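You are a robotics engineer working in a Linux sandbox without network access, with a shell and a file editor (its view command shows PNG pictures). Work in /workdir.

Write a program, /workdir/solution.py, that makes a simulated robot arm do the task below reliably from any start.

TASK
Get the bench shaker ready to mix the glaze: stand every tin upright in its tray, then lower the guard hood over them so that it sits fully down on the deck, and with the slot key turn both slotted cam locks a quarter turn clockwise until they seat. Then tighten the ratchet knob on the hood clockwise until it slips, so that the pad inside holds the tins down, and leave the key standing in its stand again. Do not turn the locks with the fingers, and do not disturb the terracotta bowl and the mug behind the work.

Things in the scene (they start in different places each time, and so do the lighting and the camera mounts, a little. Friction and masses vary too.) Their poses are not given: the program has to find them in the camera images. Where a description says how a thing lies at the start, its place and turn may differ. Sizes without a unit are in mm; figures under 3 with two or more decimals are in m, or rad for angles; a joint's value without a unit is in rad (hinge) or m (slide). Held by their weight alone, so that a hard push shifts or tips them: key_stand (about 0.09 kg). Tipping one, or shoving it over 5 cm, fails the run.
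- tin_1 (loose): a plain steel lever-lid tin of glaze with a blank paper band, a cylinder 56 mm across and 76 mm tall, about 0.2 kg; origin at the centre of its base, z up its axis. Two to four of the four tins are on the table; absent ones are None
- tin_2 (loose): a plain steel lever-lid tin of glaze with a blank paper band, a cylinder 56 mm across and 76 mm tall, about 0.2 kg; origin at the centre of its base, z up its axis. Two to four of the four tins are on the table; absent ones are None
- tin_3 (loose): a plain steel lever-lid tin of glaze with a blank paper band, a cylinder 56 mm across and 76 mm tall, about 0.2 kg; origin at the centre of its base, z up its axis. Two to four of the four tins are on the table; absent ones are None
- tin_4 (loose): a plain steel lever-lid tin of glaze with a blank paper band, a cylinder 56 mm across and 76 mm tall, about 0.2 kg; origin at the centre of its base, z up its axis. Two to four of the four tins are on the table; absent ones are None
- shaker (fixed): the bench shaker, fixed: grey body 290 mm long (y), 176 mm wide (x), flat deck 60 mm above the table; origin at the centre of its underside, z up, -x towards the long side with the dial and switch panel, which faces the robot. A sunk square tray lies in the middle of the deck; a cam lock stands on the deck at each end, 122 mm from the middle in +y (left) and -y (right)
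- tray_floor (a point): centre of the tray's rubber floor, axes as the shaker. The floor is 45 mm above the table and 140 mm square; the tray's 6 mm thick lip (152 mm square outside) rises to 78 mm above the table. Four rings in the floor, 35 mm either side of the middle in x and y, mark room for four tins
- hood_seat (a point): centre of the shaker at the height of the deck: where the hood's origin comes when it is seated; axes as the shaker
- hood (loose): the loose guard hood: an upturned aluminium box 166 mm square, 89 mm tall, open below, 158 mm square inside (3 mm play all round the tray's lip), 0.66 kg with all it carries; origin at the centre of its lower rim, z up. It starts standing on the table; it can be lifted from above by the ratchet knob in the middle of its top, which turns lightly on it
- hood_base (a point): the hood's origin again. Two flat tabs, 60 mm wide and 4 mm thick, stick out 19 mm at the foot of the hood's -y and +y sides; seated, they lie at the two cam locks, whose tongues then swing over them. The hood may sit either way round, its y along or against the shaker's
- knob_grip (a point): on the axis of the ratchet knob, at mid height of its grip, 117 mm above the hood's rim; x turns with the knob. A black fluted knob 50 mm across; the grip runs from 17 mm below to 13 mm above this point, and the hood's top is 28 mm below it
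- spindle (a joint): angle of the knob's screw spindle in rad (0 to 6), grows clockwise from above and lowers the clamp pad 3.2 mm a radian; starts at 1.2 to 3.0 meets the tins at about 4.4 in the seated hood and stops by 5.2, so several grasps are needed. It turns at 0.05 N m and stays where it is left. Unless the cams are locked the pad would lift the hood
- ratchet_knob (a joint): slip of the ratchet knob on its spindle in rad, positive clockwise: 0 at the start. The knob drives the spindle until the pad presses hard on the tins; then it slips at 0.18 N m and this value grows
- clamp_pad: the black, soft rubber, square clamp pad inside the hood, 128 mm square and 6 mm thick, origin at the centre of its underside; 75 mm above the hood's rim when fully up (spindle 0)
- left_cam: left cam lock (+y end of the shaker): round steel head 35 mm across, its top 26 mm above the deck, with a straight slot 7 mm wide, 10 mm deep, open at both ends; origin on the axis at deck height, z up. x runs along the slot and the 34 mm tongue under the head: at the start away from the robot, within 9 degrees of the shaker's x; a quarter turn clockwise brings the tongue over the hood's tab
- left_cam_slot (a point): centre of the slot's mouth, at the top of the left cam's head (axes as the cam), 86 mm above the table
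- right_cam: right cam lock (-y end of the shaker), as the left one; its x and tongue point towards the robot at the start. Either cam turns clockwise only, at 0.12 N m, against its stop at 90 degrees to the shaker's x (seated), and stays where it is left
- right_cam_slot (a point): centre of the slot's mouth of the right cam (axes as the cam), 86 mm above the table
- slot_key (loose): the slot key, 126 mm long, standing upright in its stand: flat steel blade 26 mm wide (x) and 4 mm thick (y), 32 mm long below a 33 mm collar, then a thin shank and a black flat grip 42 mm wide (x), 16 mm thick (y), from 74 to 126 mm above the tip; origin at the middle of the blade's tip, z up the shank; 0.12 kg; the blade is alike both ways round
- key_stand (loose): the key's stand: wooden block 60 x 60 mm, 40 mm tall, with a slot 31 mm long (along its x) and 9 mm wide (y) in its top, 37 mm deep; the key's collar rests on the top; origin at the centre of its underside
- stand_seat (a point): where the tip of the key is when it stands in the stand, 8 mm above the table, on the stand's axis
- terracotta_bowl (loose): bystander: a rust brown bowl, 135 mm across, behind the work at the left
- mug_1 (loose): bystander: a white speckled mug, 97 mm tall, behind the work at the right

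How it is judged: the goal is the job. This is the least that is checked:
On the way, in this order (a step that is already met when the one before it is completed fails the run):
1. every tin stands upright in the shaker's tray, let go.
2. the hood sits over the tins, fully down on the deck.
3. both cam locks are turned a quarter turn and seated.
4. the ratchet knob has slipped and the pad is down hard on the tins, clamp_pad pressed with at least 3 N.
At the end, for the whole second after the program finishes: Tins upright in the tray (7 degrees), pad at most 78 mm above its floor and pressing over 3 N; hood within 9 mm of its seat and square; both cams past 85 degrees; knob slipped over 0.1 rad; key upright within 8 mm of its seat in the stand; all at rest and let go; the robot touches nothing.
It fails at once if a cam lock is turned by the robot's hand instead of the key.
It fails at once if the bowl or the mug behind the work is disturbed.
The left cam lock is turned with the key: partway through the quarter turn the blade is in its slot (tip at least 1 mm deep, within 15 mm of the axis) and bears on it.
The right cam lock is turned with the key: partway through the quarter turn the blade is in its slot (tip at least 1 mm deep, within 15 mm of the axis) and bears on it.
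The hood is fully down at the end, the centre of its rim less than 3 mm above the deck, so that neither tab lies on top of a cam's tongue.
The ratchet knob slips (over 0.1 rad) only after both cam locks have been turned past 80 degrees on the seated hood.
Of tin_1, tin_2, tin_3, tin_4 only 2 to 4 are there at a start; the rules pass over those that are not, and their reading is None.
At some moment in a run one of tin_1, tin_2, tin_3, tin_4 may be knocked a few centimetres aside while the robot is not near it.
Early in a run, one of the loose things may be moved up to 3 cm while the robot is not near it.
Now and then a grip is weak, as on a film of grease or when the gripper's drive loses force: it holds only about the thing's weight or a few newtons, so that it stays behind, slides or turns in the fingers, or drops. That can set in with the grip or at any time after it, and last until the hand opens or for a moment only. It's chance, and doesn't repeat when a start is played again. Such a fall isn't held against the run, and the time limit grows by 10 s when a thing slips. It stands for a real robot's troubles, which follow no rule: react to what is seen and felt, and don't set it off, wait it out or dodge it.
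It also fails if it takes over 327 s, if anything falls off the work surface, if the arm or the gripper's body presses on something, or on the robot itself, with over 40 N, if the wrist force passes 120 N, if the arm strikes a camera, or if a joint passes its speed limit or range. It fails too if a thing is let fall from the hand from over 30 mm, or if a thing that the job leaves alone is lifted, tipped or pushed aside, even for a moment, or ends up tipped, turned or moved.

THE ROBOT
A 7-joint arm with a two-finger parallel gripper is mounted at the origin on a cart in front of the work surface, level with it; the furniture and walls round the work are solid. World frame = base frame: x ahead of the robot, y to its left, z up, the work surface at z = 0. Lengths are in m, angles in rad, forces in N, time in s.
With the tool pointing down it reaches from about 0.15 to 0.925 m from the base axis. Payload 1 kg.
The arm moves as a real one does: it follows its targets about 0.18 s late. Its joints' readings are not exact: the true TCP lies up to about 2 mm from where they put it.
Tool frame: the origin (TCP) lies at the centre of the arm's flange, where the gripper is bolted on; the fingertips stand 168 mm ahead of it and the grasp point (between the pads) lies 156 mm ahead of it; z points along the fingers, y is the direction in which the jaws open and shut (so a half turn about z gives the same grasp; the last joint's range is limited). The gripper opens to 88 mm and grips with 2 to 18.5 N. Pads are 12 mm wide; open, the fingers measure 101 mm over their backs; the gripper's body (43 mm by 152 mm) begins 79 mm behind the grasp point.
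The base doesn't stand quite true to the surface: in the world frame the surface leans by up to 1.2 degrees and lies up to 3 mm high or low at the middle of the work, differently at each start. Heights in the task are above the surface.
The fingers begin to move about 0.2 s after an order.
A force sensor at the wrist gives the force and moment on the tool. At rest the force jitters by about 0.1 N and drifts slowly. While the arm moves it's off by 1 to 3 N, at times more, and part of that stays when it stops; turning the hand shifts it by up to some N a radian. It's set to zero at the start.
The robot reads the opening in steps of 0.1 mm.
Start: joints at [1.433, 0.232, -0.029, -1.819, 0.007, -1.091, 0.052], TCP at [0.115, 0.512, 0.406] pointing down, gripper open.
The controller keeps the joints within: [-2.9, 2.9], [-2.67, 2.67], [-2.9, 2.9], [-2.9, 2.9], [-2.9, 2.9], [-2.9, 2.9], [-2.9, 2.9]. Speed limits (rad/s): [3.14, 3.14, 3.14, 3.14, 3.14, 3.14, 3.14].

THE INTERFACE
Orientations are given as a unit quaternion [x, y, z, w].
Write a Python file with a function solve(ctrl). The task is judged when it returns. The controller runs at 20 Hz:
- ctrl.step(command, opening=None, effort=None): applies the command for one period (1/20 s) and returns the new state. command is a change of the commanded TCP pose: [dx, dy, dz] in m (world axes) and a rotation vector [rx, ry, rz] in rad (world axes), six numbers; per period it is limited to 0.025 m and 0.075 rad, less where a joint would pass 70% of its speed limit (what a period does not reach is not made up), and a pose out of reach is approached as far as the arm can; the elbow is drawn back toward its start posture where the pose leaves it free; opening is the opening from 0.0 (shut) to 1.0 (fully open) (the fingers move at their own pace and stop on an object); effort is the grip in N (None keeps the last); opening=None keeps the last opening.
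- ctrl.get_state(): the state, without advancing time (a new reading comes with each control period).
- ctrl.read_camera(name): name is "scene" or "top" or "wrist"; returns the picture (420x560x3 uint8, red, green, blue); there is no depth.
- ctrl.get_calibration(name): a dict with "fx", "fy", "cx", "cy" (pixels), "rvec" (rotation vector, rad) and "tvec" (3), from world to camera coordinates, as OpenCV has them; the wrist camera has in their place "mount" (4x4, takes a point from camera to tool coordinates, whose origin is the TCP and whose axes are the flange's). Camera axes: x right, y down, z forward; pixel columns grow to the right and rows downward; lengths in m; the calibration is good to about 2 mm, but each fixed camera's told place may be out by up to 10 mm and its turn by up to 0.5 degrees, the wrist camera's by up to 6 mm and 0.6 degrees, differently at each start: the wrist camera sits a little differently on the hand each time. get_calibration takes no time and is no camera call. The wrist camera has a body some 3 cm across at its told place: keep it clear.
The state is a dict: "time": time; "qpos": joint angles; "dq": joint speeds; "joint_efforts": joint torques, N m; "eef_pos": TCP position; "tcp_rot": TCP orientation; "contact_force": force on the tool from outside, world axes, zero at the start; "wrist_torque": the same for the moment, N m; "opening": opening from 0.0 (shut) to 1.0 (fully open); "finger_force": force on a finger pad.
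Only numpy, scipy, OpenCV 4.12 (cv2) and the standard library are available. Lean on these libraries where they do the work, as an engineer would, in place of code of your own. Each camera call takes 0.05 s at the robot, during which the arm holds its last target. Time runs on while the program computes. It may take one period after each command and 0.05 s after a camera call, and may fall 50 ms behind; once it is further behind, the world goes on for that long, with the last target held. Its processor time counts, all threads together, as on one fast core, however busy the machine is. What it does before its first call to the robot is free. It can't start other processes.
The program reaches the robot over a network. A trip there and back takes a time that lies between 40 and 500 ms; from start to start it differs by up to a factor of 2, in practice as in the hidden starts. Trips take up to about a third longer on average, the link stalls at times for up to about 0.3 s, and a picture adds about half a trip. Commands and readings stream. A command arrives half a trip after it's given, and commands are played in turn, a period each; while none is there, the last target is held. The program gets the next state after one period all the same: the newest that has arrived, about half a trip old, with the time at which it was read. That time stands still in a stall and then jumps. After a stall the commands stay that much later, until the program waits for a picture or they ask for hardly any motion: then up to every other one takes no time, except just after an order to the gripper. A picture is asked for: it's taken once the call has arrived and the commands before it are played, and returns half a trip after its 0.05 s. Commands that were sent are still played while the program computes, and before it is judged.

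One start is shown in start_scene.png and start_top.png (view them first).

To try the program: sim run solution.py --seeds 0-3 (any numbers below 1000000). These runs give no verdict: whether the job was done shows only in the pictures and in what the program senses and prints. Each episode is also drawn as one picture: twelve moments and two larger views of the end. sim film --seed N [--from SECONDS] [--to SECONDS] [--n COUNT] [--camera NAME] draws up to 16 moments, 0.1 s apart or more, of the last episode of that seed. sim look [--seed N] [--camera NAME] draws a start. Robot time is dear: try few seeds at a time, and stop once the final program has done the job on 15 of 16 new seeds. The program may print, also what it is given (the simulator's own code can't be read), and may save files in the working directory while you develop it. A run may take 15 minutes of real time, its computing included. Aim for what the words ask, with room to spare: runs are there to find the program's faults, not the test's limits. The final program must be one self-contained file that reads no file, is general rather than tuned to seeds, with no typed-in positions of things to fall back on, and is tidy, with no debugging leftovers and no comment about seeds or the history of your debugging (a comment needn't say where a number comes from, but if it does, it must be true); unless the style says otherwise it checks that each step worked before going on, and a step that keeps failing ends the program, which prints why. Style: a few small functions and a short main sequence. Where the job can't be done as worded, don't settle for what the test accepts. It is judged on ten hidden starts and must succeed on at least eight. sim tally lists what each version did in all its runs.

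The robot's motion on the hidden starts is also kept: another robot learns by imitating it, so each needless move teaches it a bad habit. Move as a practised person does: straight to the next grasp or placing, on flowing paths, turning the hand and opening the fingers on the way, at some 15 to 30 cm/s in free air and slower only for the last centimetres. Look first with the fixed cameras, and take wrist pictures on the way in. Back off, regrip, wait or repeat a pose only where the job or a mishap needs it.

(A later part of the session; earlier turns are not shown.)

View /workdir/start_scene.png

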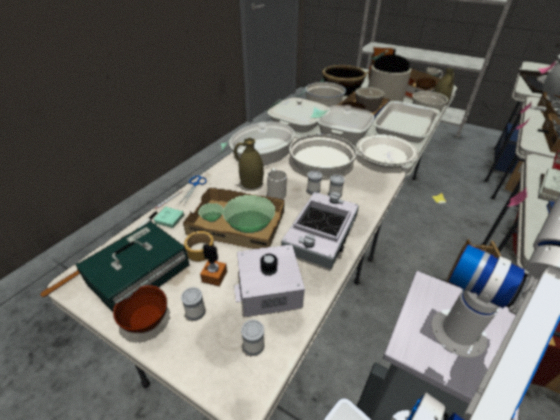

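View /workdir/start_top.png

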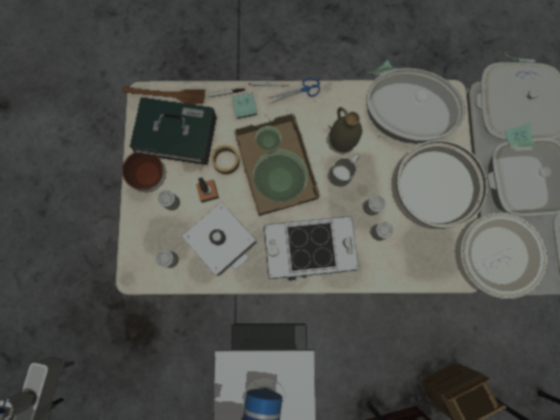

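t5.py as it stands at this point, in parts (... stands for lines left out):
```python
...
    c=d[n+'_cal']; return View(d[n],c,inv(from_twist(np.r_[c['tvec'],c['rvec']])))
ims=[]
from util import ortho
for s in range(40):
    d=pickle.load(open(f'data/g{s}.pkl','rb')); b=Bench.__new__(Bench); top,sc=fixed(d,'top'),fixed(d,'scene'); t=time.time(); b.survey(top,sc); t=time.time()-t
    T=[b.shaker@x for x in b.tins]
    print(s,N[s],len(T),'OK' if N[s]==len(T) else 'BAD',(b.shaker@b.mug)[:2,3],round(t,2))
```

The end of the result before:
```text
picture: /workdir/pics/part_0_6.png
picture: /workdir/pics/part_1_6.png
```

View /workdir/pics/part_0_6.png

View /workdir/pics/part_1_6.png

View /workdir/b.png

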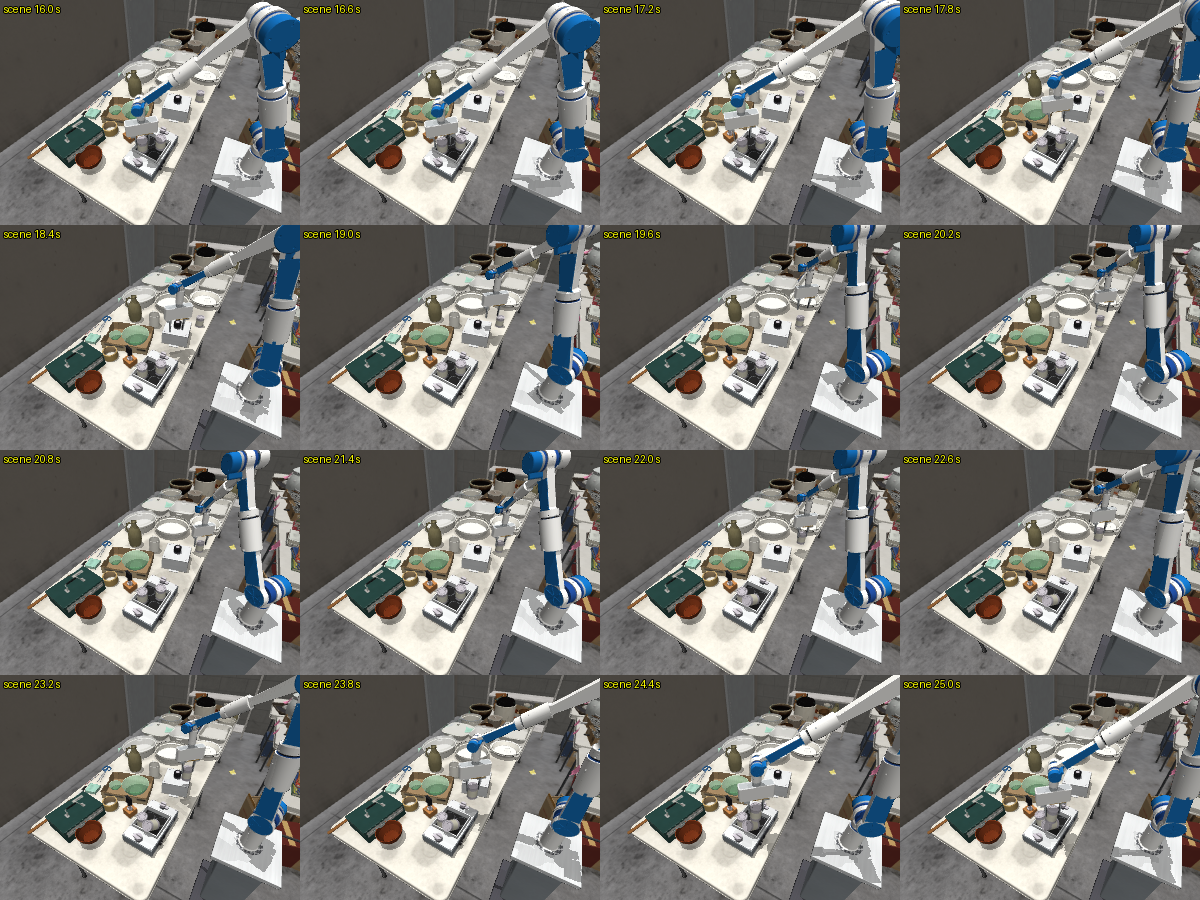

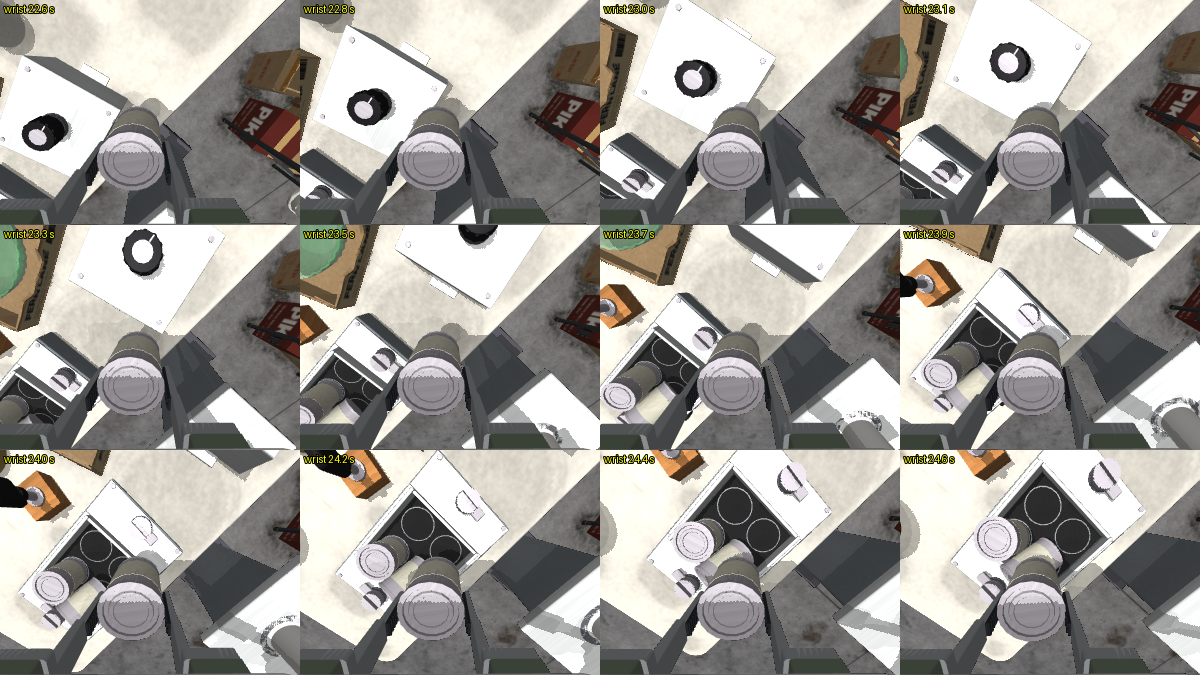

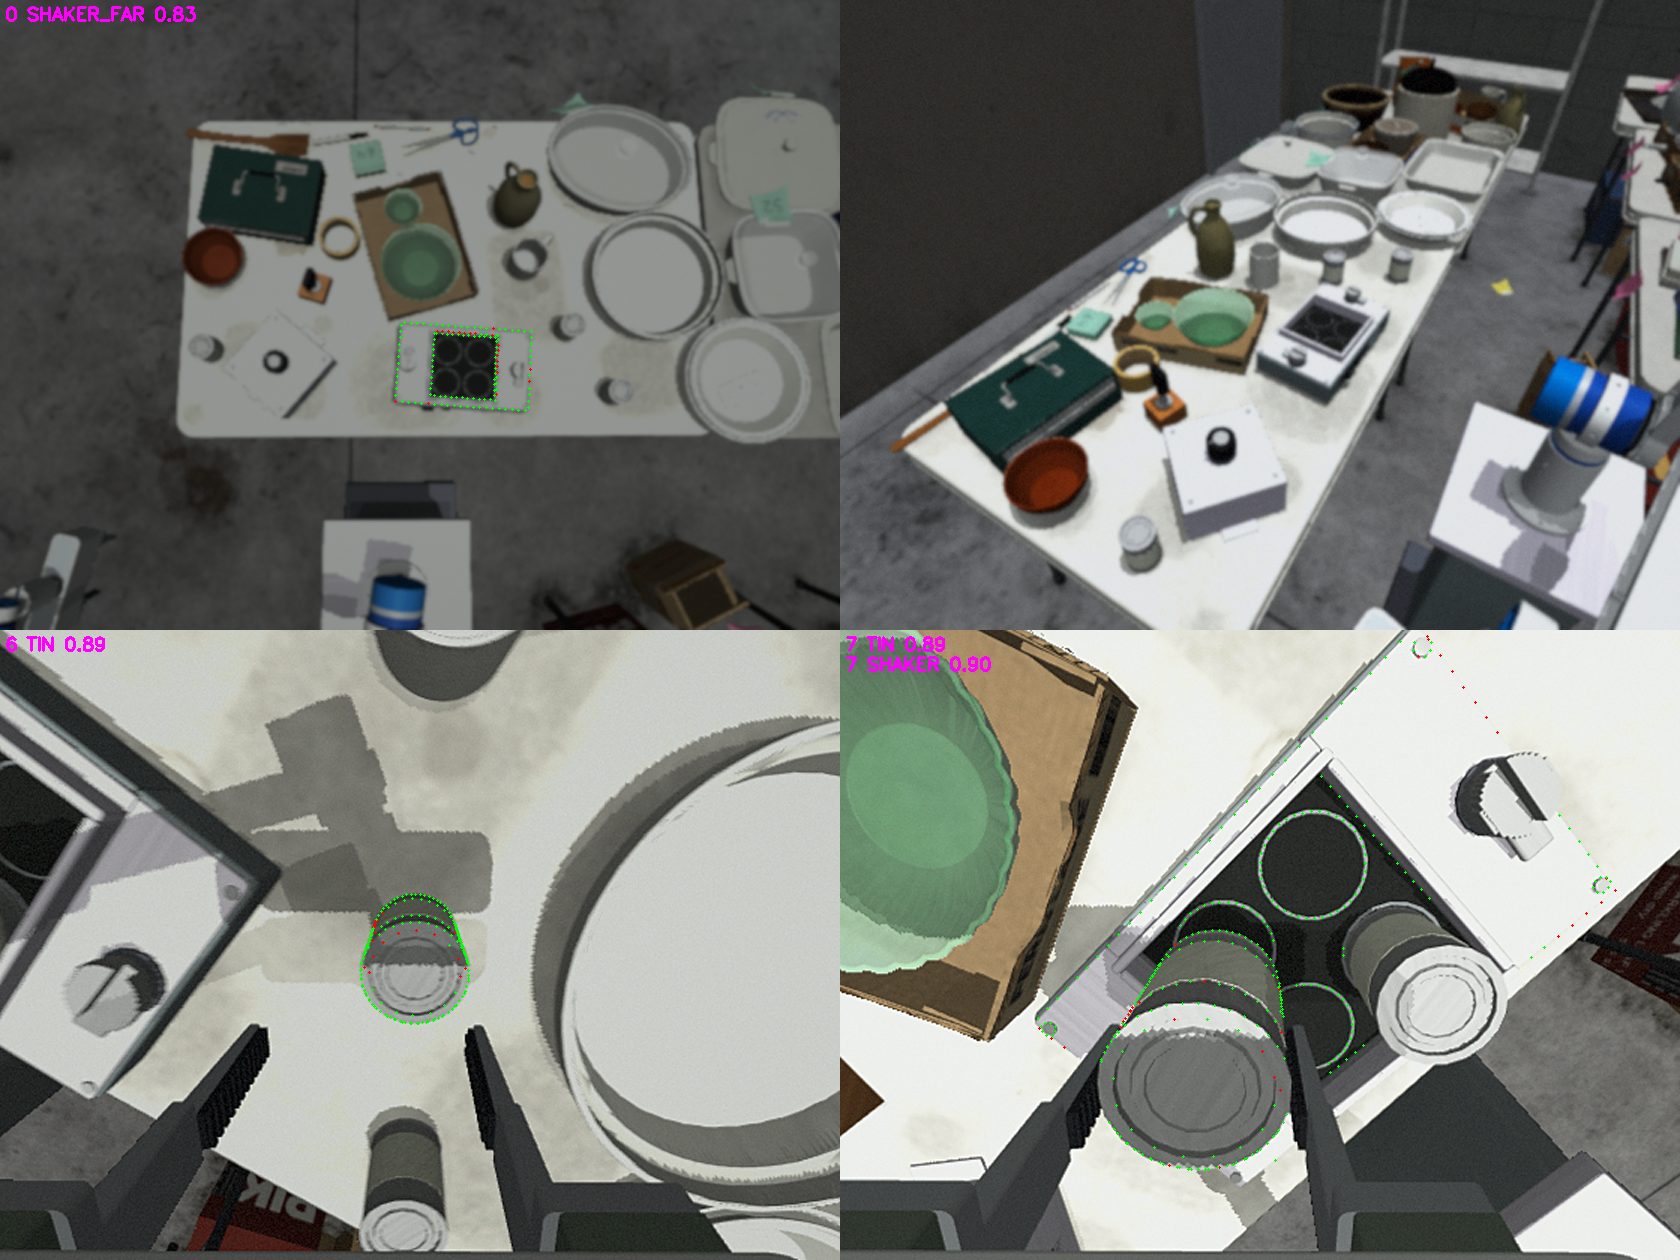

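```bash
cd /workdir; cat > t9.py <<'E'
exec(open('t5.py').read().split("for s in range")[0])
rows=[]
for s in range(40):
    d=pickle.load(open(f'data/g{s}.pkl','rb')); b=Bench.__new__(Bench); top,sc=fixed(d,'top'),fixed(d,'scene'); b.survey(top,sc)
    H=b.shaker@b.hood; H=sc.search(HOOD_FAR,H,.024,.002,turns(4,2),blur=1.)[1]
    Y,Z=np.meshgrid(np.arange(-.1,.1,.002),np.arange(.1,-.02,-.002)); r=[]
    for k in range(4):
        F=H@frame(yaw=k*np.pi/2); e=apply(inv(F),sc.pose[:3,3]); c=(e[0]-.083)/norm(e)
        if c>0.02:
            im=sample(d['scene'],sc.project(apply(F,np.dstack([Y*0+.083,Y,Z])))).copy(); cv2.putText(im,f"{s} {'VT'[k%2]} {c:.1f}",(0,10),0,.4,(255,0,0)); r.append(im)
    rows.append(np.hstack((r+[r[0]*0])[:2]))
save('a.png',cv2.resize(np.vstack([np.hstack(rows[i:i+4]) for i in range(0,40,4)]),None,fx=2,fy=2))
L=load(0); f=[f for f in L['fits'] if f['name']=='HOOD'][-1]; p=L['pics'][18]; v=View(p['im'],p['cal'],p['cam'])
L2=load(32); p2=L2['pics'][3]
E
python3 t9.py
```

View /workdir/a.png

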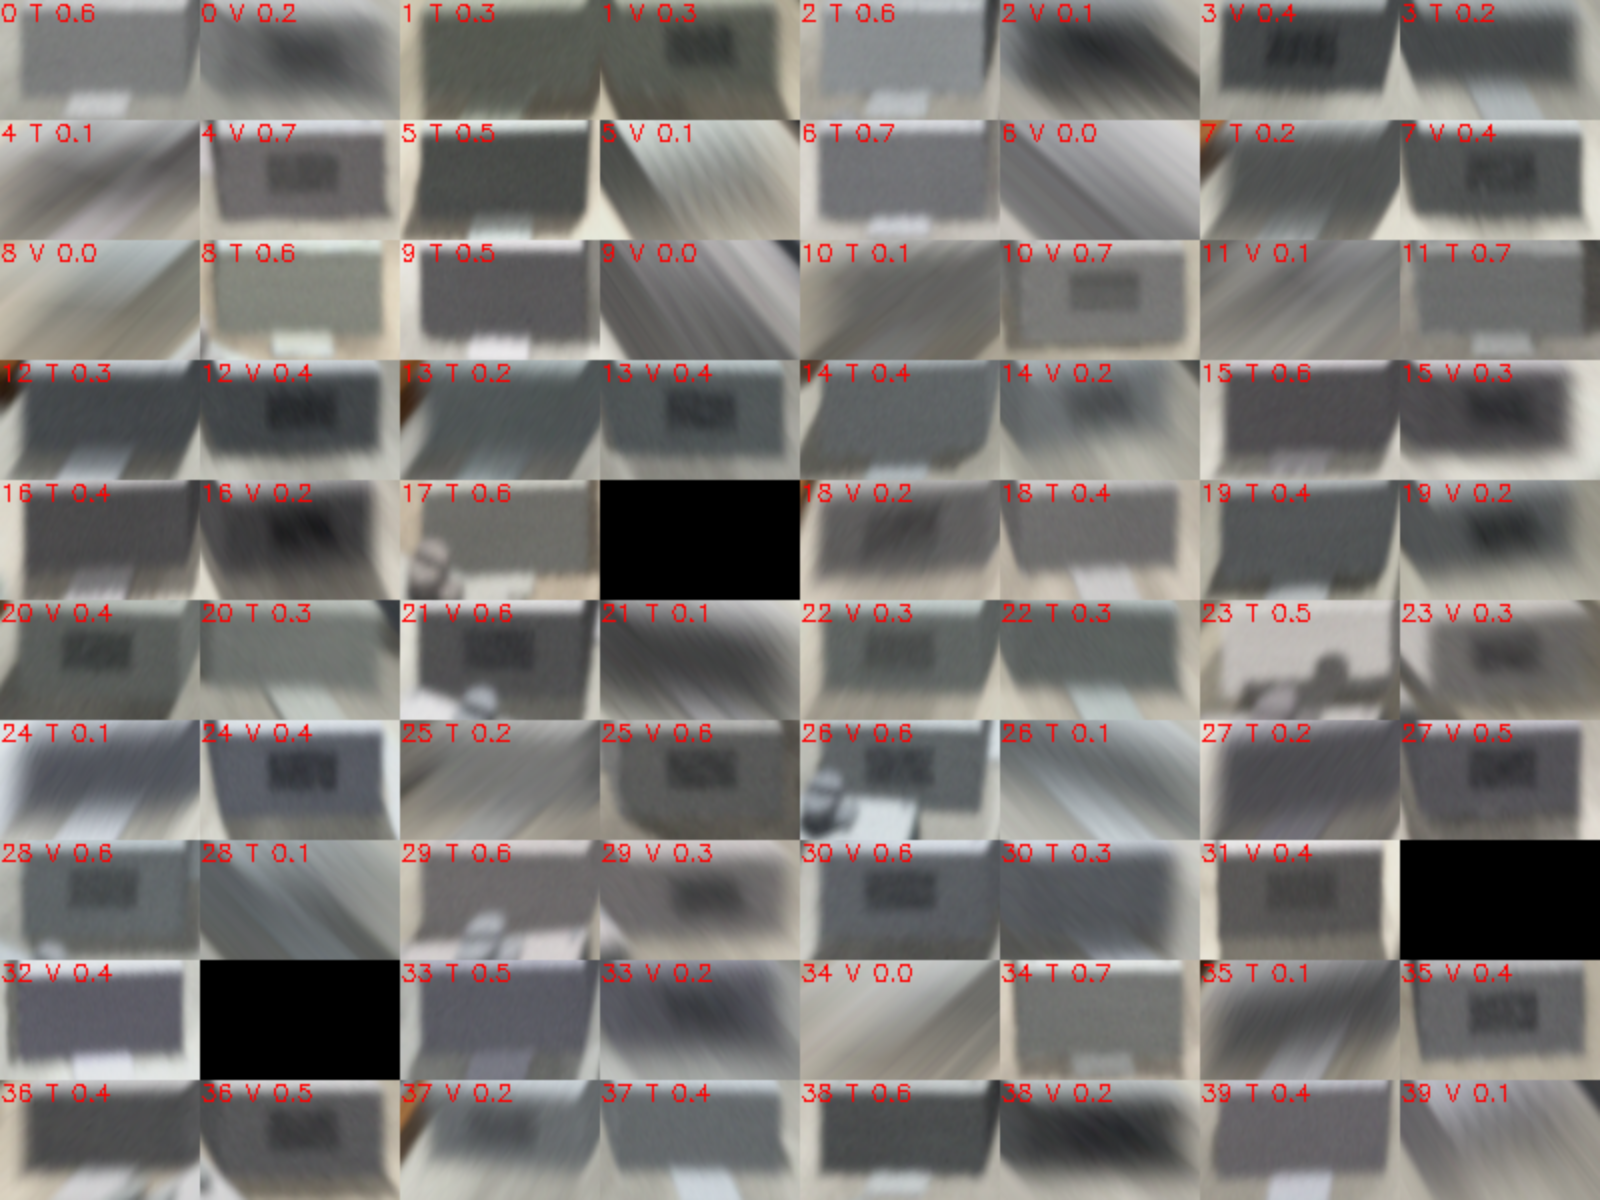

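```bash
cd /workdir; python3 - <<'E'
s=open('p0.py').read()
s=s.replace('''class Caught(Mishap):''','''class Upset(Mishap):
    """A tin in the tray no longer stands where it was put."""


class Caught(Mishap):''')
s=s.replace('''def to_twist(''','''def pitch(angle):
    return from_twist([0, 0, 0, 0, angle, 0])


def to_twist(''')
open('p0.py','w').write(s)

s=open('p2.py').read()
s=s.replace('''                scores = self.evidence(edges[::1 + len(edges) // 100], turned, shifts, blur).mean(1)
''','''                edges = edges[::1 + len(edges) // 100]
                scores = np.concatenate([self.evidence(edges, turned, shifts[i:i + 2000], blur).mean(1)
                                         for i in range(0, len(shifts), 2000)])
''')
open('p2.py','w').write(s)

s=open('p3.py').read()
s=s.replace('''class Bench:''','''def vent_evidence(view, hood):
    """From 1 to -1: whether the hood's side that best faces a camera bears out where its vents lie."""
    facing = [apply(inv(hood @ frame(yaw=k * np.pi / 2)), view.pose[:3, 3])[0] for k in range(4)]
    side = int(np.argmax(facing))
    y, z = np.meshgrid(np.arange(-62, 63, 4), np.arange(38, 62, 4))
    face = np.dstack([np.full(y.shape, 83), y, z]) * MM
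    light = sample(view.light, view.project(apply(hood @ frame(yaw=side * np.pi / 2), face)))
    darker = min(np.median(light[y < -42]), np.median(light[y > 42])) - np.median(light[abs(y) < 26])
    return np.clip(darker / 0.03 - 1, -1, 1) * (-1) ** side


def find_hood(top, scene, free):
    """The hood's pose; its tabs and vents tell which of its sides is which."""
    guesses = peaks(top.blobs(-top.light, 0.125, 0.025, 0.045) * free, 5, 0.06)
    hood = best("hood", rank(top, scene, HOOD_FAR, guesses, turns(45, 5)))
    seen = scene.search(HOOD_FAR, hood, 0.024, 0.002, turns(4, 2), blur=1.0)[1]
    tabs = shape(TABS, boxes=HOOD_BULK)

    def likelihood(turn):
        edges = [view.search(tabs, pose @ turn, 0.002, 0.002, blur=1.0)[0]
                 for view, pose in ((top, hood), (scene, seen))]
        return sum(edges) + 0.4 * vent_evidence(scene, seen @ turn)

    return hood @ max((frame(), frame(yaw=np.pi / 2)), key=likelihood)


def tin_centre(tin):
    return raised(tin, 0.038)


def squared(tin):
    """The same tin with its y axis level, so that it leans towards the azimuth of its yaw."""
    return frame(*tin[:3, 3], np.arctan2(tin[1, 2], tin[0, 2])) @ pitch(lean(tin))


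def gripper_points(width):
    """Corners of the fingers, the body and the camera, in the hand frame."""
    half = width / MM / 2
    rings = [(6, half, -12), (6, half + 6.5, -12), (6, half, 4), (6, half + 6.5, 4), (6, half, 20),
             (6, half + 8, 20), (8, half + 11, 40), (11, half + 20, 60), (22, 25, 79), (22, 76, 79)]
    points = [(*at, z) for x, y, z in rings for at in corners(x, y)]
    return np.array(points + [(81 + x, y - 18, 118) for x, y in corners(17, 17)]) * MM


class Bench:''')
a=s.index("        guesses = peaks(top.blobs(-top.light, 0.125",s.index("def survey")); b=s.index("        free &= clear_of(hood")
s=s[:a]+"        hood = find_hood(top, scene, free)\n"+s[b:]
s=s.replace("self.loaded, self.key_left = [], None","self.loaded, self.key_left = {}, None")
s=s.replace('''        local = inv(self.shaker)
''','''        self.shaker_from_top, local = self.shaker, inv(self.shaker)
''')
a=s.index("    def solids(self)"); b=s.index("    def see_shaker")
s=s[:a]+'''    def tin_solids(self):
        return [(self.shaker @ tin, TIN_SOLID) for tin in [*self.loaded.values(), *self.tins]]

    def solids(self):
        """Things standing about that can hide others in a picture."""
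        return self.tin_solids() + ([] if self.hood is None else [(self.shaker @ self.hood, HOOD_SOLID)])

'''+s[b:]
a=s.index("    def obstacles"); b=s.index("def cam_evidence")
s=s[:a]+'''    def obstacles(self, clutter):
        """Rounded blocks on the table: pose in the shaker's frame, half sizes, rounding, top (mm)."""
        rows = [(frame(), 900, 900, 0, 0), (frame(), 70, 70, 0, 45), (self.stand, 30, 30, 0, 40),
                (self.bowl, 0, 0, 70, 70), (self.mug, 0, 0, 48, 97)]
        for s in (MM, -MM):
            rows += [(frame(y=107.5 * s), 88, 37.5, 0, 60), (frame(x=79 * s), 9, 145, 0, 60),
                     (frame(y=73 * s), 76, 3, 0, 78), (frame(x=73 * s), 3, 76, 0, 78),
                     (frame(y=122 * s), 0, 0, 18, 86)]
        for tin in [*self.loaded.values(), *self.tins]:
            centre, tilt = tin_centre(squared(tin)), lean(tin)
            top = centre[2, 3] / MM + 38 * np.cos(tilt) + 28 * np.sin(tilt)
            rows.append((centre, 38 * np.sin(tilt), 0, 28, top))
        if self.key is not None:
            rows.append((raised(self.key, 0.1), 13, 0, 10, self.key[2, 3] / MM + 126))
        if self.hood is not None:
            base = self.hood[2, 3] / MM
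            rows += [(self.hood, 83, 83, 0, base + 89 + 117 * np.sin(lean(self.hood))),
                     (raised(self.hood, 0.12), 0, 0, 25, base + 130)]
        if clutter:
            rows += [(inv(self.shaker) @ frame(*at), 300, 300, 0, 110) for at in CLUTTER]
        return rows

    def gaps(self, points, clutter=False):
        """Horizontal and vertical distances from world points to each obstacle."""
        rows = np.array([[*pose[:2, 3], yaw_of(pose), *np.multiply(sizes, MM)]
                         for pose, *sizes in self.obstacles(clutter)])
        x, y, yaw, half_x, half_y, rounding, top = rows.T
        local = apply(inv(self.shaker), points)
        offset = (local[:, :1] - x + 1j * (local[:, 1:2] - y)) * np.exp(-1j * yaw)
        dx, dy = abs(offset.real) - half_x, abs(offset.imag) - half_y
        beside = np.hypot(dx.clip(0), dy.clip(0)) + np.minimum(np.maximum(dx, dy), 0) - rounding
        return beside, local[:, 2:] - top, top

    def ceiling(self, start, end, radius):
        """Height of the tallest thing within a radius of the way between two world poses."""
        beside, _, top = self.gaps(np.linspace(start[:3, 3], end[:3, 3], 60))
        return top[beside.min(0) < radius].max()

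    def room(self, hands, width, clutter=False):
        """For each hand pose, the least gap to anything on the open gripper's way in."""
        points = np.vstack([gripper_points(width) + [0, 0, back] for back in (0, 0.03)])
        beside, above, _ = self.gaps(np.vstack([apply(hand, points) for hand in hands]), clutter)
        return np.maximum(beside, above).reshape(len(hands), -1).min(1)

    def free_places(self):
        """World poses on the table with the most space round them, some way apart."""
        beside, _, top = self.gaps(np.dstack([GRID, 0 * GRID[..., 0]]).reshape(-1, 3), clutter=True)
        space = beside[:, top > 0].min(1).reshape(GRID.shape[:2])
        inland = (GRID[..., 0] > 0.39) & (GRID[..., 1] < 0.40) & WORK_STRIP
        places = [inv(self.shaker) @ place for place in peaks(np.minimum(space, 0.12) * inland, 2, 0.09)]
        return [self.shaker @ frame(*place[:2, 3]) for place in places]


'''+s[b:]
s=s.replace('''CAM_ANGLES = ''','''CLUTTER = [(0.92, 0.0), (0.55, -0.76)]  # centres of 0.6 m squares that are never put to use
CAM_ANGLES = ''',1)
open('p3.py','w').write(s)

s=open('p4.py').read()
a=s.index("def insert("); b=s.index("def in_hand")
s=s[:a]+'''def insert(robot, goal, speed, nudges, name):
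    """Lowers a held thing straight into its place; where it catches, tries a little aside."""
    height, lost = (inv(goal) @ robot.target)[2, 3], robot.lost(robot.width())
    pushed = robot.pushed(5)

    def short():
        return (inv(goal) @ robot.hand())[2, 3]

    def halt():
        return lost() or pushed() and short() > 2.5 * MM

    for nudge in [frame(), *nudges]:
        aim = goal @ nudge
        if robot.move((raised(aim, height - 5 * MM), speed), (aim, speed), stop=halt):
            robot.hold(0.6, lambda: halt() or short() < 1.2 * MM)
        if lost():
            raise Mishap(f"the {name} slipped from the fingers")
        if short() < 2.5 * MM:
            return
        print(f"the {name} caught on the way in")
        robot.move((raised(aim, height), BRISK))
        robot.settle(2 * MM)
    raise Caught(f"the {name} does not go in")


'''+s[b:]
a=s.index("def overview"); b=s.index("def attempt")
s=s[:a]+'''def look(robot, solids=()):
    """A wrist picture at the end of an approach, as soon as the hand is slow enough for a sharp one."""
    robot.settle(4 * MM)
    return robot.photo(solids)


def overview(robot, bench, over):
    """Rises with open fingers for a wide picture; returns it and the spot on the table below."""
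    robot.order = FULL_OPENING
    below = bench.shaker @ frame(*(inv(bench.shaker) @ over)[:2, 3])
    travel(robot, bench, raised(below, 0.27) @ frame(yaw=yaw_of(inv(below) @ robot.target)), rise=0.06)
    robot.settle()
    return robot.photo(), below


'''+s[b:]

a=s.index("# ---------------------------------------------------------------- tins"); b=s.index("# ---------------------------------------------------------------- hood")
s=s[:a]+'''# ---------------------------------------------------------------- tins

TIN_WIDTH, TIN_HEIGHT, TIN_GRASP, TIN_OPENING = 0.056, 0.076, 0.058, 0.078
TIN_IN_HAND = frame(z=-TIN_GRASP)
UPRIGHT = 10 * DEG
RESTING_HEIGHTS = (0.0, 0.045, 0.060, 0.089)  # table, tray, deck, top of the hood
# The jaws lie along a diagonal, clear of the neighbours, and the camera sees the earlier tins.
# The two different turns also let the camera's mount be calibrated.
TRAY_SPOTS = [frame(x * MM, y * MM, 0.045, yaw * DEG)
              for x, y, yaw in ((35, 35, -45), (35, -35, 45), (-35, -35, 45), (-35, 35, -45))]


def open_spots(bench):
    """The rings still to be filled, in order; two tins go in opposite corners, to bear the pad evenly."""
    order = (0, 2, 1, 3) if len(bench.loaded) + len(bench.tins) < 2 else range(4)
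    return [index for index in order if index not in bench.loaded]


def tin_grasp(robot, bench, tin, next_yaw):
    """Hand pose on an upright tin, with room for the fingers and the least turning."""
    hands = [raised(tin, TIN_GRASP) @ frame(yaw=-wrist_turn(tin)) @ turn for turn in turns(120, 10)]
    yaws = np.array([yaw_of(hand) for hand in hands])
    turning = abs(wrap(yaws - yaw_of(robot.target))) + 0.8 * abs(wrap(yaws - next_yaw))
    return hands[np.argmin(turning + 150 * (0.022 - bench.room(hands, TIN_OPENING)).clip(0))]


def spot_tin(view, guess, reach):
    """World pose of an upright tin near a guess, or None."""
    score, start = view.search(TIN, guess, reach, 0.0025, blur=2.0)
    fit = view.fit(TIN, start, spread(5, 3, 0.2, 1))
    rival = view.search(MUG, start, 0.03, 0.003, blur=2.0)[0]
    return fit.pose if score > max(0.5, rival + 0.12) and fit.support > 0.6 else None


def pick_tin(robot, bench, guess, next_yaw):
    """Grasps the upright tin near a guess, and returns the world pose in which it stood."""
    robot.order = min(robot.order, TIN_OPENING)
    travel(robot, bench, raised(tin_grasp(robot, bench, guess, next_yaw), 0.095),
           rise=0.065 * (robot.target[2, 3] < 0.15))
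    robot.order = TIN_OPENING
    view = look(robot)
    view.ignore(bench.tin_solids(), 2.0)
    for reach in (0.025, 0.09):
        tin = spot_tin(view, guess, reach)
        if tin is not None:
            hand = tin_grasp(robot, bench, tin, next_yaw)
            seize(robot, hand, TIN_WIDTH, "tin")
            return hand @ TIN_IN_HAND
    raise Missing("no tin stands where one was expected")


def put_down(robot, hand, opening):
    """Lowers the hand to a pose, or until what it holds touches down, and lets go."""
    if not descend(robot, hand, robot.pushed(8)):
        robot.move((robot.hand(), SLOW))
    robot.settle(2 * MM)
    robot.release(opening)


def set_aside(robot, bench, tin, grip, opening=TIN_OPENING):
    """Puts the held tin on the table, to be loaded later."""
    hand = tin @ inv(grip)
    carry(robot, bench, frame(z=0.04) @ hand, "tin", hang=0.065, radius=0.05 + 0.15 * lean(hand), rise=0.04)
    put_down(robot, hand, opening)
    bench.tins.append(inv(bench.shaker) @ tin)
    robot.move((frame(z=0.05) @ raised(robot.target, 0.03), BRISK))


def strays(view, bench):
    """Rings whose tins have fallen, or shifted into another's way; notes where the others stand."""
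    found, others = [], list(view.solids)
    for index, tin in bench.loaded.items():
        view.solids = others + [(bench.shaker @ t, TIN_SOLID) for i, t in bench.loaded.items() if i != index]
        if len(view.visible_edges(TIN, bench.shaker @ tin)) < 50:
            continue
        start = view.search(TIN, bench.shaker @ tin, 0.008, 0.002)[1]
        fit = view.fit(TIN, start, spread(3, 1, 0.5, 1))
        bench.loaded[index] = tin = inv(bench.shaker) @ fit.pose
        crowding = any(gap(tin, spot) < 0.062 for i, spot in enumerate(TRAY_SPOTS) if i != index)
        if fit.support < 0.6 or crowding:
            found.append(index)
    view.solids = others + bench.solids()
    return found


def place_tin(robot, bench, index, origin):
    spot = TRAY_SPOTS[index]
    carry(robot, bench, raised(bench.shaker @ spot, TIN_GRASP + 0.10), "tin",
          hang=TIN_GRASP, radius=0.05, rise=0.03)
    robot.settle(3 * MM)
    view = robot.photo()
    grip = in_hand(view, TIN, TIN_IN_HAND, spread(3, 3, 1, 1), "tin")
    view.solids.append((view.hand @ grip, TIN_SOLID))
    if strays(view, bench):
        set_aside(robot, bench, origin, grip)
        raise Upset("a tin in the tray has been knocked")
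    in_camera = inv(robot.mount) @ grip
    if not bench.see_shaker(view):
        raise Failure("the wrist camera does not show the tray")
    put_down(robot, bench.shaker @ spot @ inv(robot.mount @ in_camera), 0.070)
    view = robot.photo(bench.solids())
    standing = view.fit(TIN, bench.shaker @ spot, spread(3, 2, 1, 1))
    if standing.support < 0.55 or gap(standing.pose, bench.shaker @ spot) > 0.007:
        raise Mishap("the tin does not stand on its ring")
    bench.loaded[index] = frame(*(inv(bench.shaker) @ standing.pose)[:2, 3], 0.045)
    view.solids.append((standing.pose, TIN_SOLID))
    bench.see_shaker(view)


def refit_tin(view, guess):
    """Fits a tin that may lean or lie, from a rough guess."""
    variants = [a @ b for a in turns(10, 5, 0, 0.038) for b in turns(12, 6, 1, 0.038)]
    start = view.search(TIN, guess, 0.006, 0.002, variants, np.arange(-6, 7, 3) * MM)[1]
    return view.fit(TIN, start, spread(8, 8, 6, 1))


def hunt_tin(view, bench, below, reach):
    """Pose in the shaker's frame of a tin that is on no list, however it rests, or None."""
    view.solids = view.solids[:1] + bench.tin_solids()
    view.ignore(view.solids, 2.5)
    fits, known, view.solids = [], view.solids, []
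    for tilt in np.array([0, 25, 45, 68, 90]) * DEG:
        height = 0.038 * np.cos(tilt) + 0.028 * np.sin(tilt)
        variants = [raised(turn, height) @ pitch(tilt) @ frame(z=-0.038) for turn in turns(180 * (tilt > 0), 15)]
        fits.append(view.search(TIN, below, reach, 0.005, variants, RESTING_HEIGHTS, blur=2.5)[1])
    view.solids = known
    fit = max((refit_tin(view, guess) for guess in fits), key=lambda f: f.support)
    if fit.support < 0.7:
        return None
    tin = inv(bench.shaker) @ fit.pose
    return squared(tin) if lean(tin) > UPRIGHT else frame(*tin[:3, 3])


def recover_tin(robot, bench, expected):
    """Looks round for a tin that has gone astray, and puts it back on the list."""
    view, below = overview(robot, bench, robot.hand())
    tin = hunt_tin(view, bench, below, 0.15)
    if tin is not None:
        bench.tins.append(tin)
    elif expected:
        raise Failure("a tin was lost and cannot be made out")


def recheck_tray(robot, bench):
    """Looks the tray over, and puts the tins that need setting right back on the list."""
    view, below = overview(robot, bench, bench.shaker)
    homes = [TRAY_SPOTS[index] for index in strays(view, bench) if bench.loaded.pop(index) is not None]
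    for home in homes:
        tin = hunt_tin(view, bench, below, 0.13)
        if tin is None:
            raise Failure("a tin has left its ring and cannot be made out")
        flipped = squared(raised(tin, TIN_HEIGHT) @ pitch(np.pi))
        lying = lean(tin) > 80 * DEG  # then its base is the end nearer to where it stood
        bench.tins.append(flipped if lying and gap(flipped, home) < gap(tin, home) else tin)
    return bool(homes)


def side_grips(tin):
    """Poses in the hand of a fallen tin, held across its body, slanted so that it can be stood up."""
    slants = {min(lean(tin), slant * DEG) for slant in (30, 45)}
    return [inv(frame(z=along) @ pitch(-slant) @ frame(z=back) @ half)
            for along in (0.040, 0.050, 0.060) for slant in slants for back in (0, 0.006) for half in HALF_TURNS]


def end_grips():
    """Poses in the hand of a lying tin, held by its lid and base."""
    return [inv(frame(z=0.038) @ pitch(-np.pi / 2) @ frame(z=back, yaw=yaw))
            for back in (0.010, 0.021) for yaw in (np.pi / 2, -np.pi / 2)]


def usable_room(bench, hands, opening, clutter):
    """Room for slanted hand poses; none where the wrist would near a limit or straighten out."""
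    inward = np.array([-(hand[:2, 2] @ hand[:2, 3]) / norm(hand[:2, 3]) for hand in hands])
    turned = np.array([abs(wrist_turn(hand)) for hand in hands])
    return np.where((inward < 0.45) & (turned < 2.1), bench.room(hands, opening, clutter), -1)


def best_grip(bench, tin, grips, opening):
    """(room, grip) of the roomiest among grips on a tin in the shaker's frame."""
    room = usable_room(bench, [bench.shaker @ tin @ inv(grip) for grip in grips], opening, False)
    merit = np.minimum(room, 0.008) - 1e-5 * np.arange(len(grips))
    return room[merit.argmax()], grips[merit.argmax()]


def best_rest(bench, grip, lying, opening):
    """Where to put a regained tin: upright, or else lying so that a side grip can stand it up."""
    rest = frame(z=0.028) @ pitch(np.pi / 2) @ frame(z=-0.038) if lying else frame()
    tins = [place @ turn @ rest for place in bench.free_places() for turn in turns(165, 15)]
    room = usable_room(bench, [tin @ inv(grip) for tin in tins], opening, True)
    if lying:
        room = np.minimum(room, [usable_room(bench, [tin @ inv(g) for g in side_grips(tin)], 0.07, True).max()
                                 for tin in tins])
    turning = np.array([abs(wrist_turn(tin @ inv(grip))) for tin in tins])
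    return tins[np.argmax(np.minimum(room, 0.02) - 0.002 * turning)]


def unload_neighbour(robot, bench, tin):
    """Makes room for the fingers at a fallen tin, by taking the nearest one out of the tray."""
    if not bench.loaded or gap(tin, frame()) > 0.15:
        raise Failure("there is no room to grasp a fallen tin")
    index = min(bench.loaded, key=lambda i: gap(bench.loaded[i], tin_centre(tin)))
    bench.tins.append(tin)
    pick_tin(robot, bench, bench.shaker @ bench.loaded.pop(index), yaw_of(robot.target))
    set_aside(robot, bench, best_rest(bench, TIN_IN_HAND, False, TIN_OPENING), TIN_IN_HAND)


def right_tin(robot, bench, tin):
    """Stands a fallen tin on the table; one that lies too tight for that is first laid out there."""
    width, opening = TIN_WIDTH, 0.068
    room, grip = best_grip(bench, tin, side_grips(tin), opening)
    if room < 2.5 * MM and lean(tin) > 65 * DEG:
        width, opening = TIN_HEIGHT, FULL_OPENING
        room, grip = best_grip(bench, tin, end_grips(), opening)
    if room < 1.5 * MM:
        return unload_neighbour(robot, bench, tin)
    robot.order = opening
    travel(robot, bench, raised(bench.shaker @ tin @ inv(grip), 0.08), hang=0.03, radius=0.15)
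    robot.settle()
    fit = refit_tin(robot.photo(bench.solids()), bench.shaker @ tin)
    if fit.support < 0.55:
        raise Mishap("the fallen tin has moved")
    seize(robot, bench.shaker @ squared(inv(bench.shaker) @ fit.pose) @ inv(grip), width, "fallen tin")
    set_aside(robot, bench, best_rest(bench, grip, width == TIN_HEIGHT, opening), grip, max(opening, TIN_OPENING))


def handle_tin(robot, bench):
    """Moves the next tin on: any astray on the shaker first, then the nearest."""
    if not bench.tins:
        return
    remoteness = [gap(bench.shaker @ tin, robot.target) + (gap(tin, frame()) > 0.12) for tin in bench.tins]
    tin = bench.tins.pop(np.argmin(remoteness))
    try:
        if lean(tin) > UPRIGHT:
            right_tin(robot, bench, tin)
        else:
            index = open_spots(bench)[0]
            origin = pick_tin(robot, bench, bench.shaker @ tin, yaw_of(bench.shaker @ TRAY_SPOTS[index]))
            place_tin(robot, bench, index, origin)
    except Upset:
        recheck_tray(robot, bench)
        raise
    except Mishap as mishap:
        recover_tin(robot, bench, expected=not isinstance(mishap, Missing))
        raise


def load_tins(robot, bench):
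    for _ in range(16):
        if not bench.tins or len(bench.loaded) == len(TRAY_SPOTS):
            return
        attempt(handle_tin, robot, bench)
    raise Failure("the tins do not stay in the tray")


'''+s[b:]

s=s.replace('HALF_TURNS = (frame(), frame(yaw=np.pi))\n','HOOD_NUDGES = [frame(x * MM, y * MM) for x, y in ((2, 0), (-2, 0), (0, 2.5), (0, -2.5))]\n')
s=s.replace('FINGERTIPS = 0.012  # below the grasp point\n','FINGERTIPS = 0.012  # below the grasp point\nHALF_TURNS = (frame(), frame(yaw=np.pi))\n')
s=s.replace('''rise=0.065)
    view = robot.photo()
    start = view.search(HOOD_FAR, guess, 0.05, 0.003, turns(15, 3), blur=2.0)[1]
    fit = view.fit(HOOD, start, spread(5, 2, 0.5, 3))
    if fit.support < 0.6:''','''rise=0.065)
    view = look(robot)
    score, knob = view.search(KNOB, guess, 0.06, 0.002)
    start = view.search(HOOD, knob, 0.004, 0.002, turns(20, 1.5))[1]
    fit = view.fit(HOOD, start, spread(3, 2, 0.5, 3))
    if score < 0.5 or fit.support < 0.4:''')
s=s.replace('0.04, "hood")','0.04, HOOD_NUDGES, "hood")')
s=s.replace("fit.support < 0.55 or abs(offset","fit.support < 0.4 or abs(offset")
s=s.replace("view, below = overview(robot, bench)\n    guess = view.search(KNOB","view, below = overview(robot, bench, robot.hand())\n    guess = view.search(KNOB")
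a=s.index("def seat_hood"); b=s.index("# ---------------------------------------------------------------- key and cams")
s=s[:a]+'''def tray_looks_upset(robot, bench):
    """A last look at the tins with the top camera, while the hand is at the hood."""
    if bench.shaker_from_top is None or gap(robot.target, bench.shaker) < 0.2:
        return False
    view = robot.fixed_view("top")
    shaker = frame(*bench.shaker_from_top[:3, 3], yaw_of(bench.shaker))
    lid = shape([circle(28, 76, LIGHT_INSIDE)])
    return any(view.search(lid, shaker @ tin, 0.008, 0.002, blur=1.0)[0] < 0.4 for tin in bench.loaded.values())


def seat_hood(robot, bench):
    hood, seat = plan_hood(robot, bench)
    try:
        pick_hood(robot, bench, bench.shaker @ hood)
        if tray_looks_upset(robot, bench):
            raise Upset("a tin in the tray seems to have been knocked")
        bench.hood = None
        carry(robot, bench, raised(bench.shaker @ seat, 0.042) @ inv(HOOD_GRIP), "hood",
              hang=KNOB_GRASP, radius=0.13)
        attempt(lower_hood, robot, bench, seat, retry=Caught, tries=2)
        robot.release(KNOB_OPENING)
        check_hood(robot, bench, seat)
    except Upset:
        robot.release(KNOB_OPENING)
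        if not recheck_tray(robot, bench):
            bench.shaker_from_top = None
        raise
    except Mishap:
        recover_hood(robot, bench)
        raise


def load_and_cover(robot, bench):
    load_tins(robot, bench)
    seat_hood(robot, bench)


'''+s[b:]
s=s.replace('''KNOB_WIDTH, "knob")
    bench.hood = None
''','''KNOB_WIDTH, "knob")
''')
s=s.replace("spot_key(robot.photo(bench.solids()), bench","spot_key(look(robot, bench.solids()), bench")
s=s.replace('''SLOT_PLAY = ''','''SLOT_NUDGES = [frame(y=1.4 * MM), frame(y=-1.4 * MM), frame(yaw=5 * DEG), frame(yaw=-5 * DEG)]
STAND_NUDGES = [frame(x * MM, y * MM) for x, y in ((3, 0), (-3, 0), (0, 3), (0, -3))]
SLOT_PLAY = ''')
s=s.replace('0.04, "key")','0.04, SLOT_NUDGES, "key")').replace('SLOW, "key")','SLOW, STAND_NUDGES, "key")')
s=s.replace('''    ends = [0, max(sweep - 3 * DEG, 0), sweep + 2 * DEG, sweep + 7 * DEG]
    angles = smooth_path(np.c_[ends], np.diff(ends) / [1.2, 0.5, 0.1] + 1e-3)[:, 0]''','''    ends = np.maximum([0, sweep - 4 * DEG, sweep + 0.5 * DEG, sweep + 6 * DEG], 0)
    angles = smooth_path(np.c_[ends], np.diff(ends) / [1.2, 0.5, 0.07] + 1e-3)[:, 0]''')
s=s.replace('''    if not seated:
''','''    if max(torques) < 0.07:
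        raise Mishap("the blade is not in the slot")
    if not seated:
''').replace("attempt(turn_key, robot, cam)","attempt(turn_key, robot, cam, retry=Caught)")
a=s.index("        while bench.tins and"); b=s.index("        for side in CAMS:\n            attempt(lock")
s=s[:a]+"        attempt(load_and_cover, robot, bench)\n"+s[b:]
open('p4.py','w').write(s)
E
cat p0.py p1.py p2.py p3.py p4.py > solution.py
cat > t10.py <<'E'
exec(open('t5.py').read().split("for s in range")[0])
for s in range(40):
    d=pickle.load(open(f'data/g{s}.pkl','rb')); b=Bench.__new__(Bench); top,sc=fixed(d,'top'),fixed(d,'scene'); b.survey(top,sc)
    hood=b.shaker@b.hood; seen = sc.search(HOOD_FAR, hood, 0.024, 0.002, turns(4, 2), blur=1.0)[1]; tabs = shape(TABS, boxes=HOOD_BULK)
    print(s,len(b.tins)==N[s],np.array([v.search(tabs,p,.002,.002,blur=1.)[0]-v.search(tabs,p@frame(yaw=np.pi/2),.002,.002,blur=1.)[0] for v,p in((top,hood),(sc,seen))]+[vent_evidence(sc,seen)]),end=' | ' if s%3<2 else '\n')
print()
# offline test of the hunt on the toppled tins
L=load(6); p=L['pics'][12]; S=[f for f in L['fits'] if f['name']=='SHAKER'][-1]['pose']
def hand(s):
    t=frame(*s['eef_pos']); t[:3,:3]=Rotation.from_quat(s['tcp_rot']).as_matrix(); return t@TOOL_TO_HAND
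v=View(p['im'],p['cal'],p['cam'],[(hand(p['b']),gripper_solid(.088))]); b.shaker=S; b.tins=[]; b.loaded={}
im=cv2.resize(p['im'],None,fx=3,fy=3)
for k in range(4):
    t=time.time(); tin=hunt_tin(v,b,S,.13); print(time.time()-t)
    if tin is None: print(None); break
    print(tin_centre(tin)[:3,3]*1000,lean(tin)/DEG,yaw_of(tin)/DEG)
    for u in v.project(apply(S@tin,v.visible_edges(TIN,S@tin)[:,:3])): cv2.circle(im,tuple(np.round(u*3+1).astype(int).tolist()),1,(255,0,0),-1)
    b.tins.append(tin)
save('a.png',im[:800,300:1400])
E
python3 t10.py
```

View /workdir/a.png

```text
0 True [0.4  0.54 1.  ] | 1 True [ 0.27 -0.04  0.76] | 2 True [0.25 0.32 0.6 ]
3 True [0.42 0.43 1.  ] | 4 True [0.43 0.33 1.  ] | 5 True [0.41 0.32 1.  ]
6 True [0.2  0.07 1.  ] | 7 True [0.37 0.37 1.  ] | 8 True [0.68 0.65 1.  ]
9 True [0.13 0.06 0.86] | 10 True [0.08 0.18 1.  ] | 11 True [0.41 0.34 1.  ]
12 True [0.37 0.44 1.  ] | 13 True [0.64 0.23 1.  ] | 14 True [0.32 0.35 1.  ]
15 True [0.03 0.19 1.  ] | 16 False [0.21 0.33 0.61] | 17 True [ 0.51 -0.19  0.75]
18 True [0.47 0.53 1.  ] | 19 True [0.45 0.31 1.  ] | 20 True [0.19 0.32 1.  ]
21 True [-0.02  0.    1.  ] | 22 True [0.14 0.5  1.  ] | 23 True [0.14 0.02 1.  ]
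24 True [-0.05  0.2   1.  ] | 25 True [0.3  0.31 1.  ] | 26 True [0.25 0.22 1.  ]
27 True [0.28 0.2  1.  ] | 28 True [0.08 0.15 1.  ] | 29 True [0.45 0.32 1.  ]
30 True [0.14 0.22 1.  ] | 31 True [0.32 0.22 1.  ] | 32 True [ 0.08 -0.02  1.  ]
33 True [0.37 0.32 1.  ] | 34 True [0.48 0.48 1.  ] | 35 True [0.14 0.61 1.  ]
36 True [0.27 0.12 1.  ] | 37 True [0.27 0.55 1.  ] | 38 True [0.37 0.41 1.  ]
39 True [0.29 0.64 0.83] | 
3.021076202392578
[-0.31 28.53 68.64] 98.98961157148702 -170.51121845579928
3.023233652114868
[-35.82 -43.09  87.17] 53.92927984777965 -157.03823934112916
3.1798837184906006
[ 43.6  -37.76  87.71] 51.973842416893625 -63.929003965272535
3.1049299240112305
None
```

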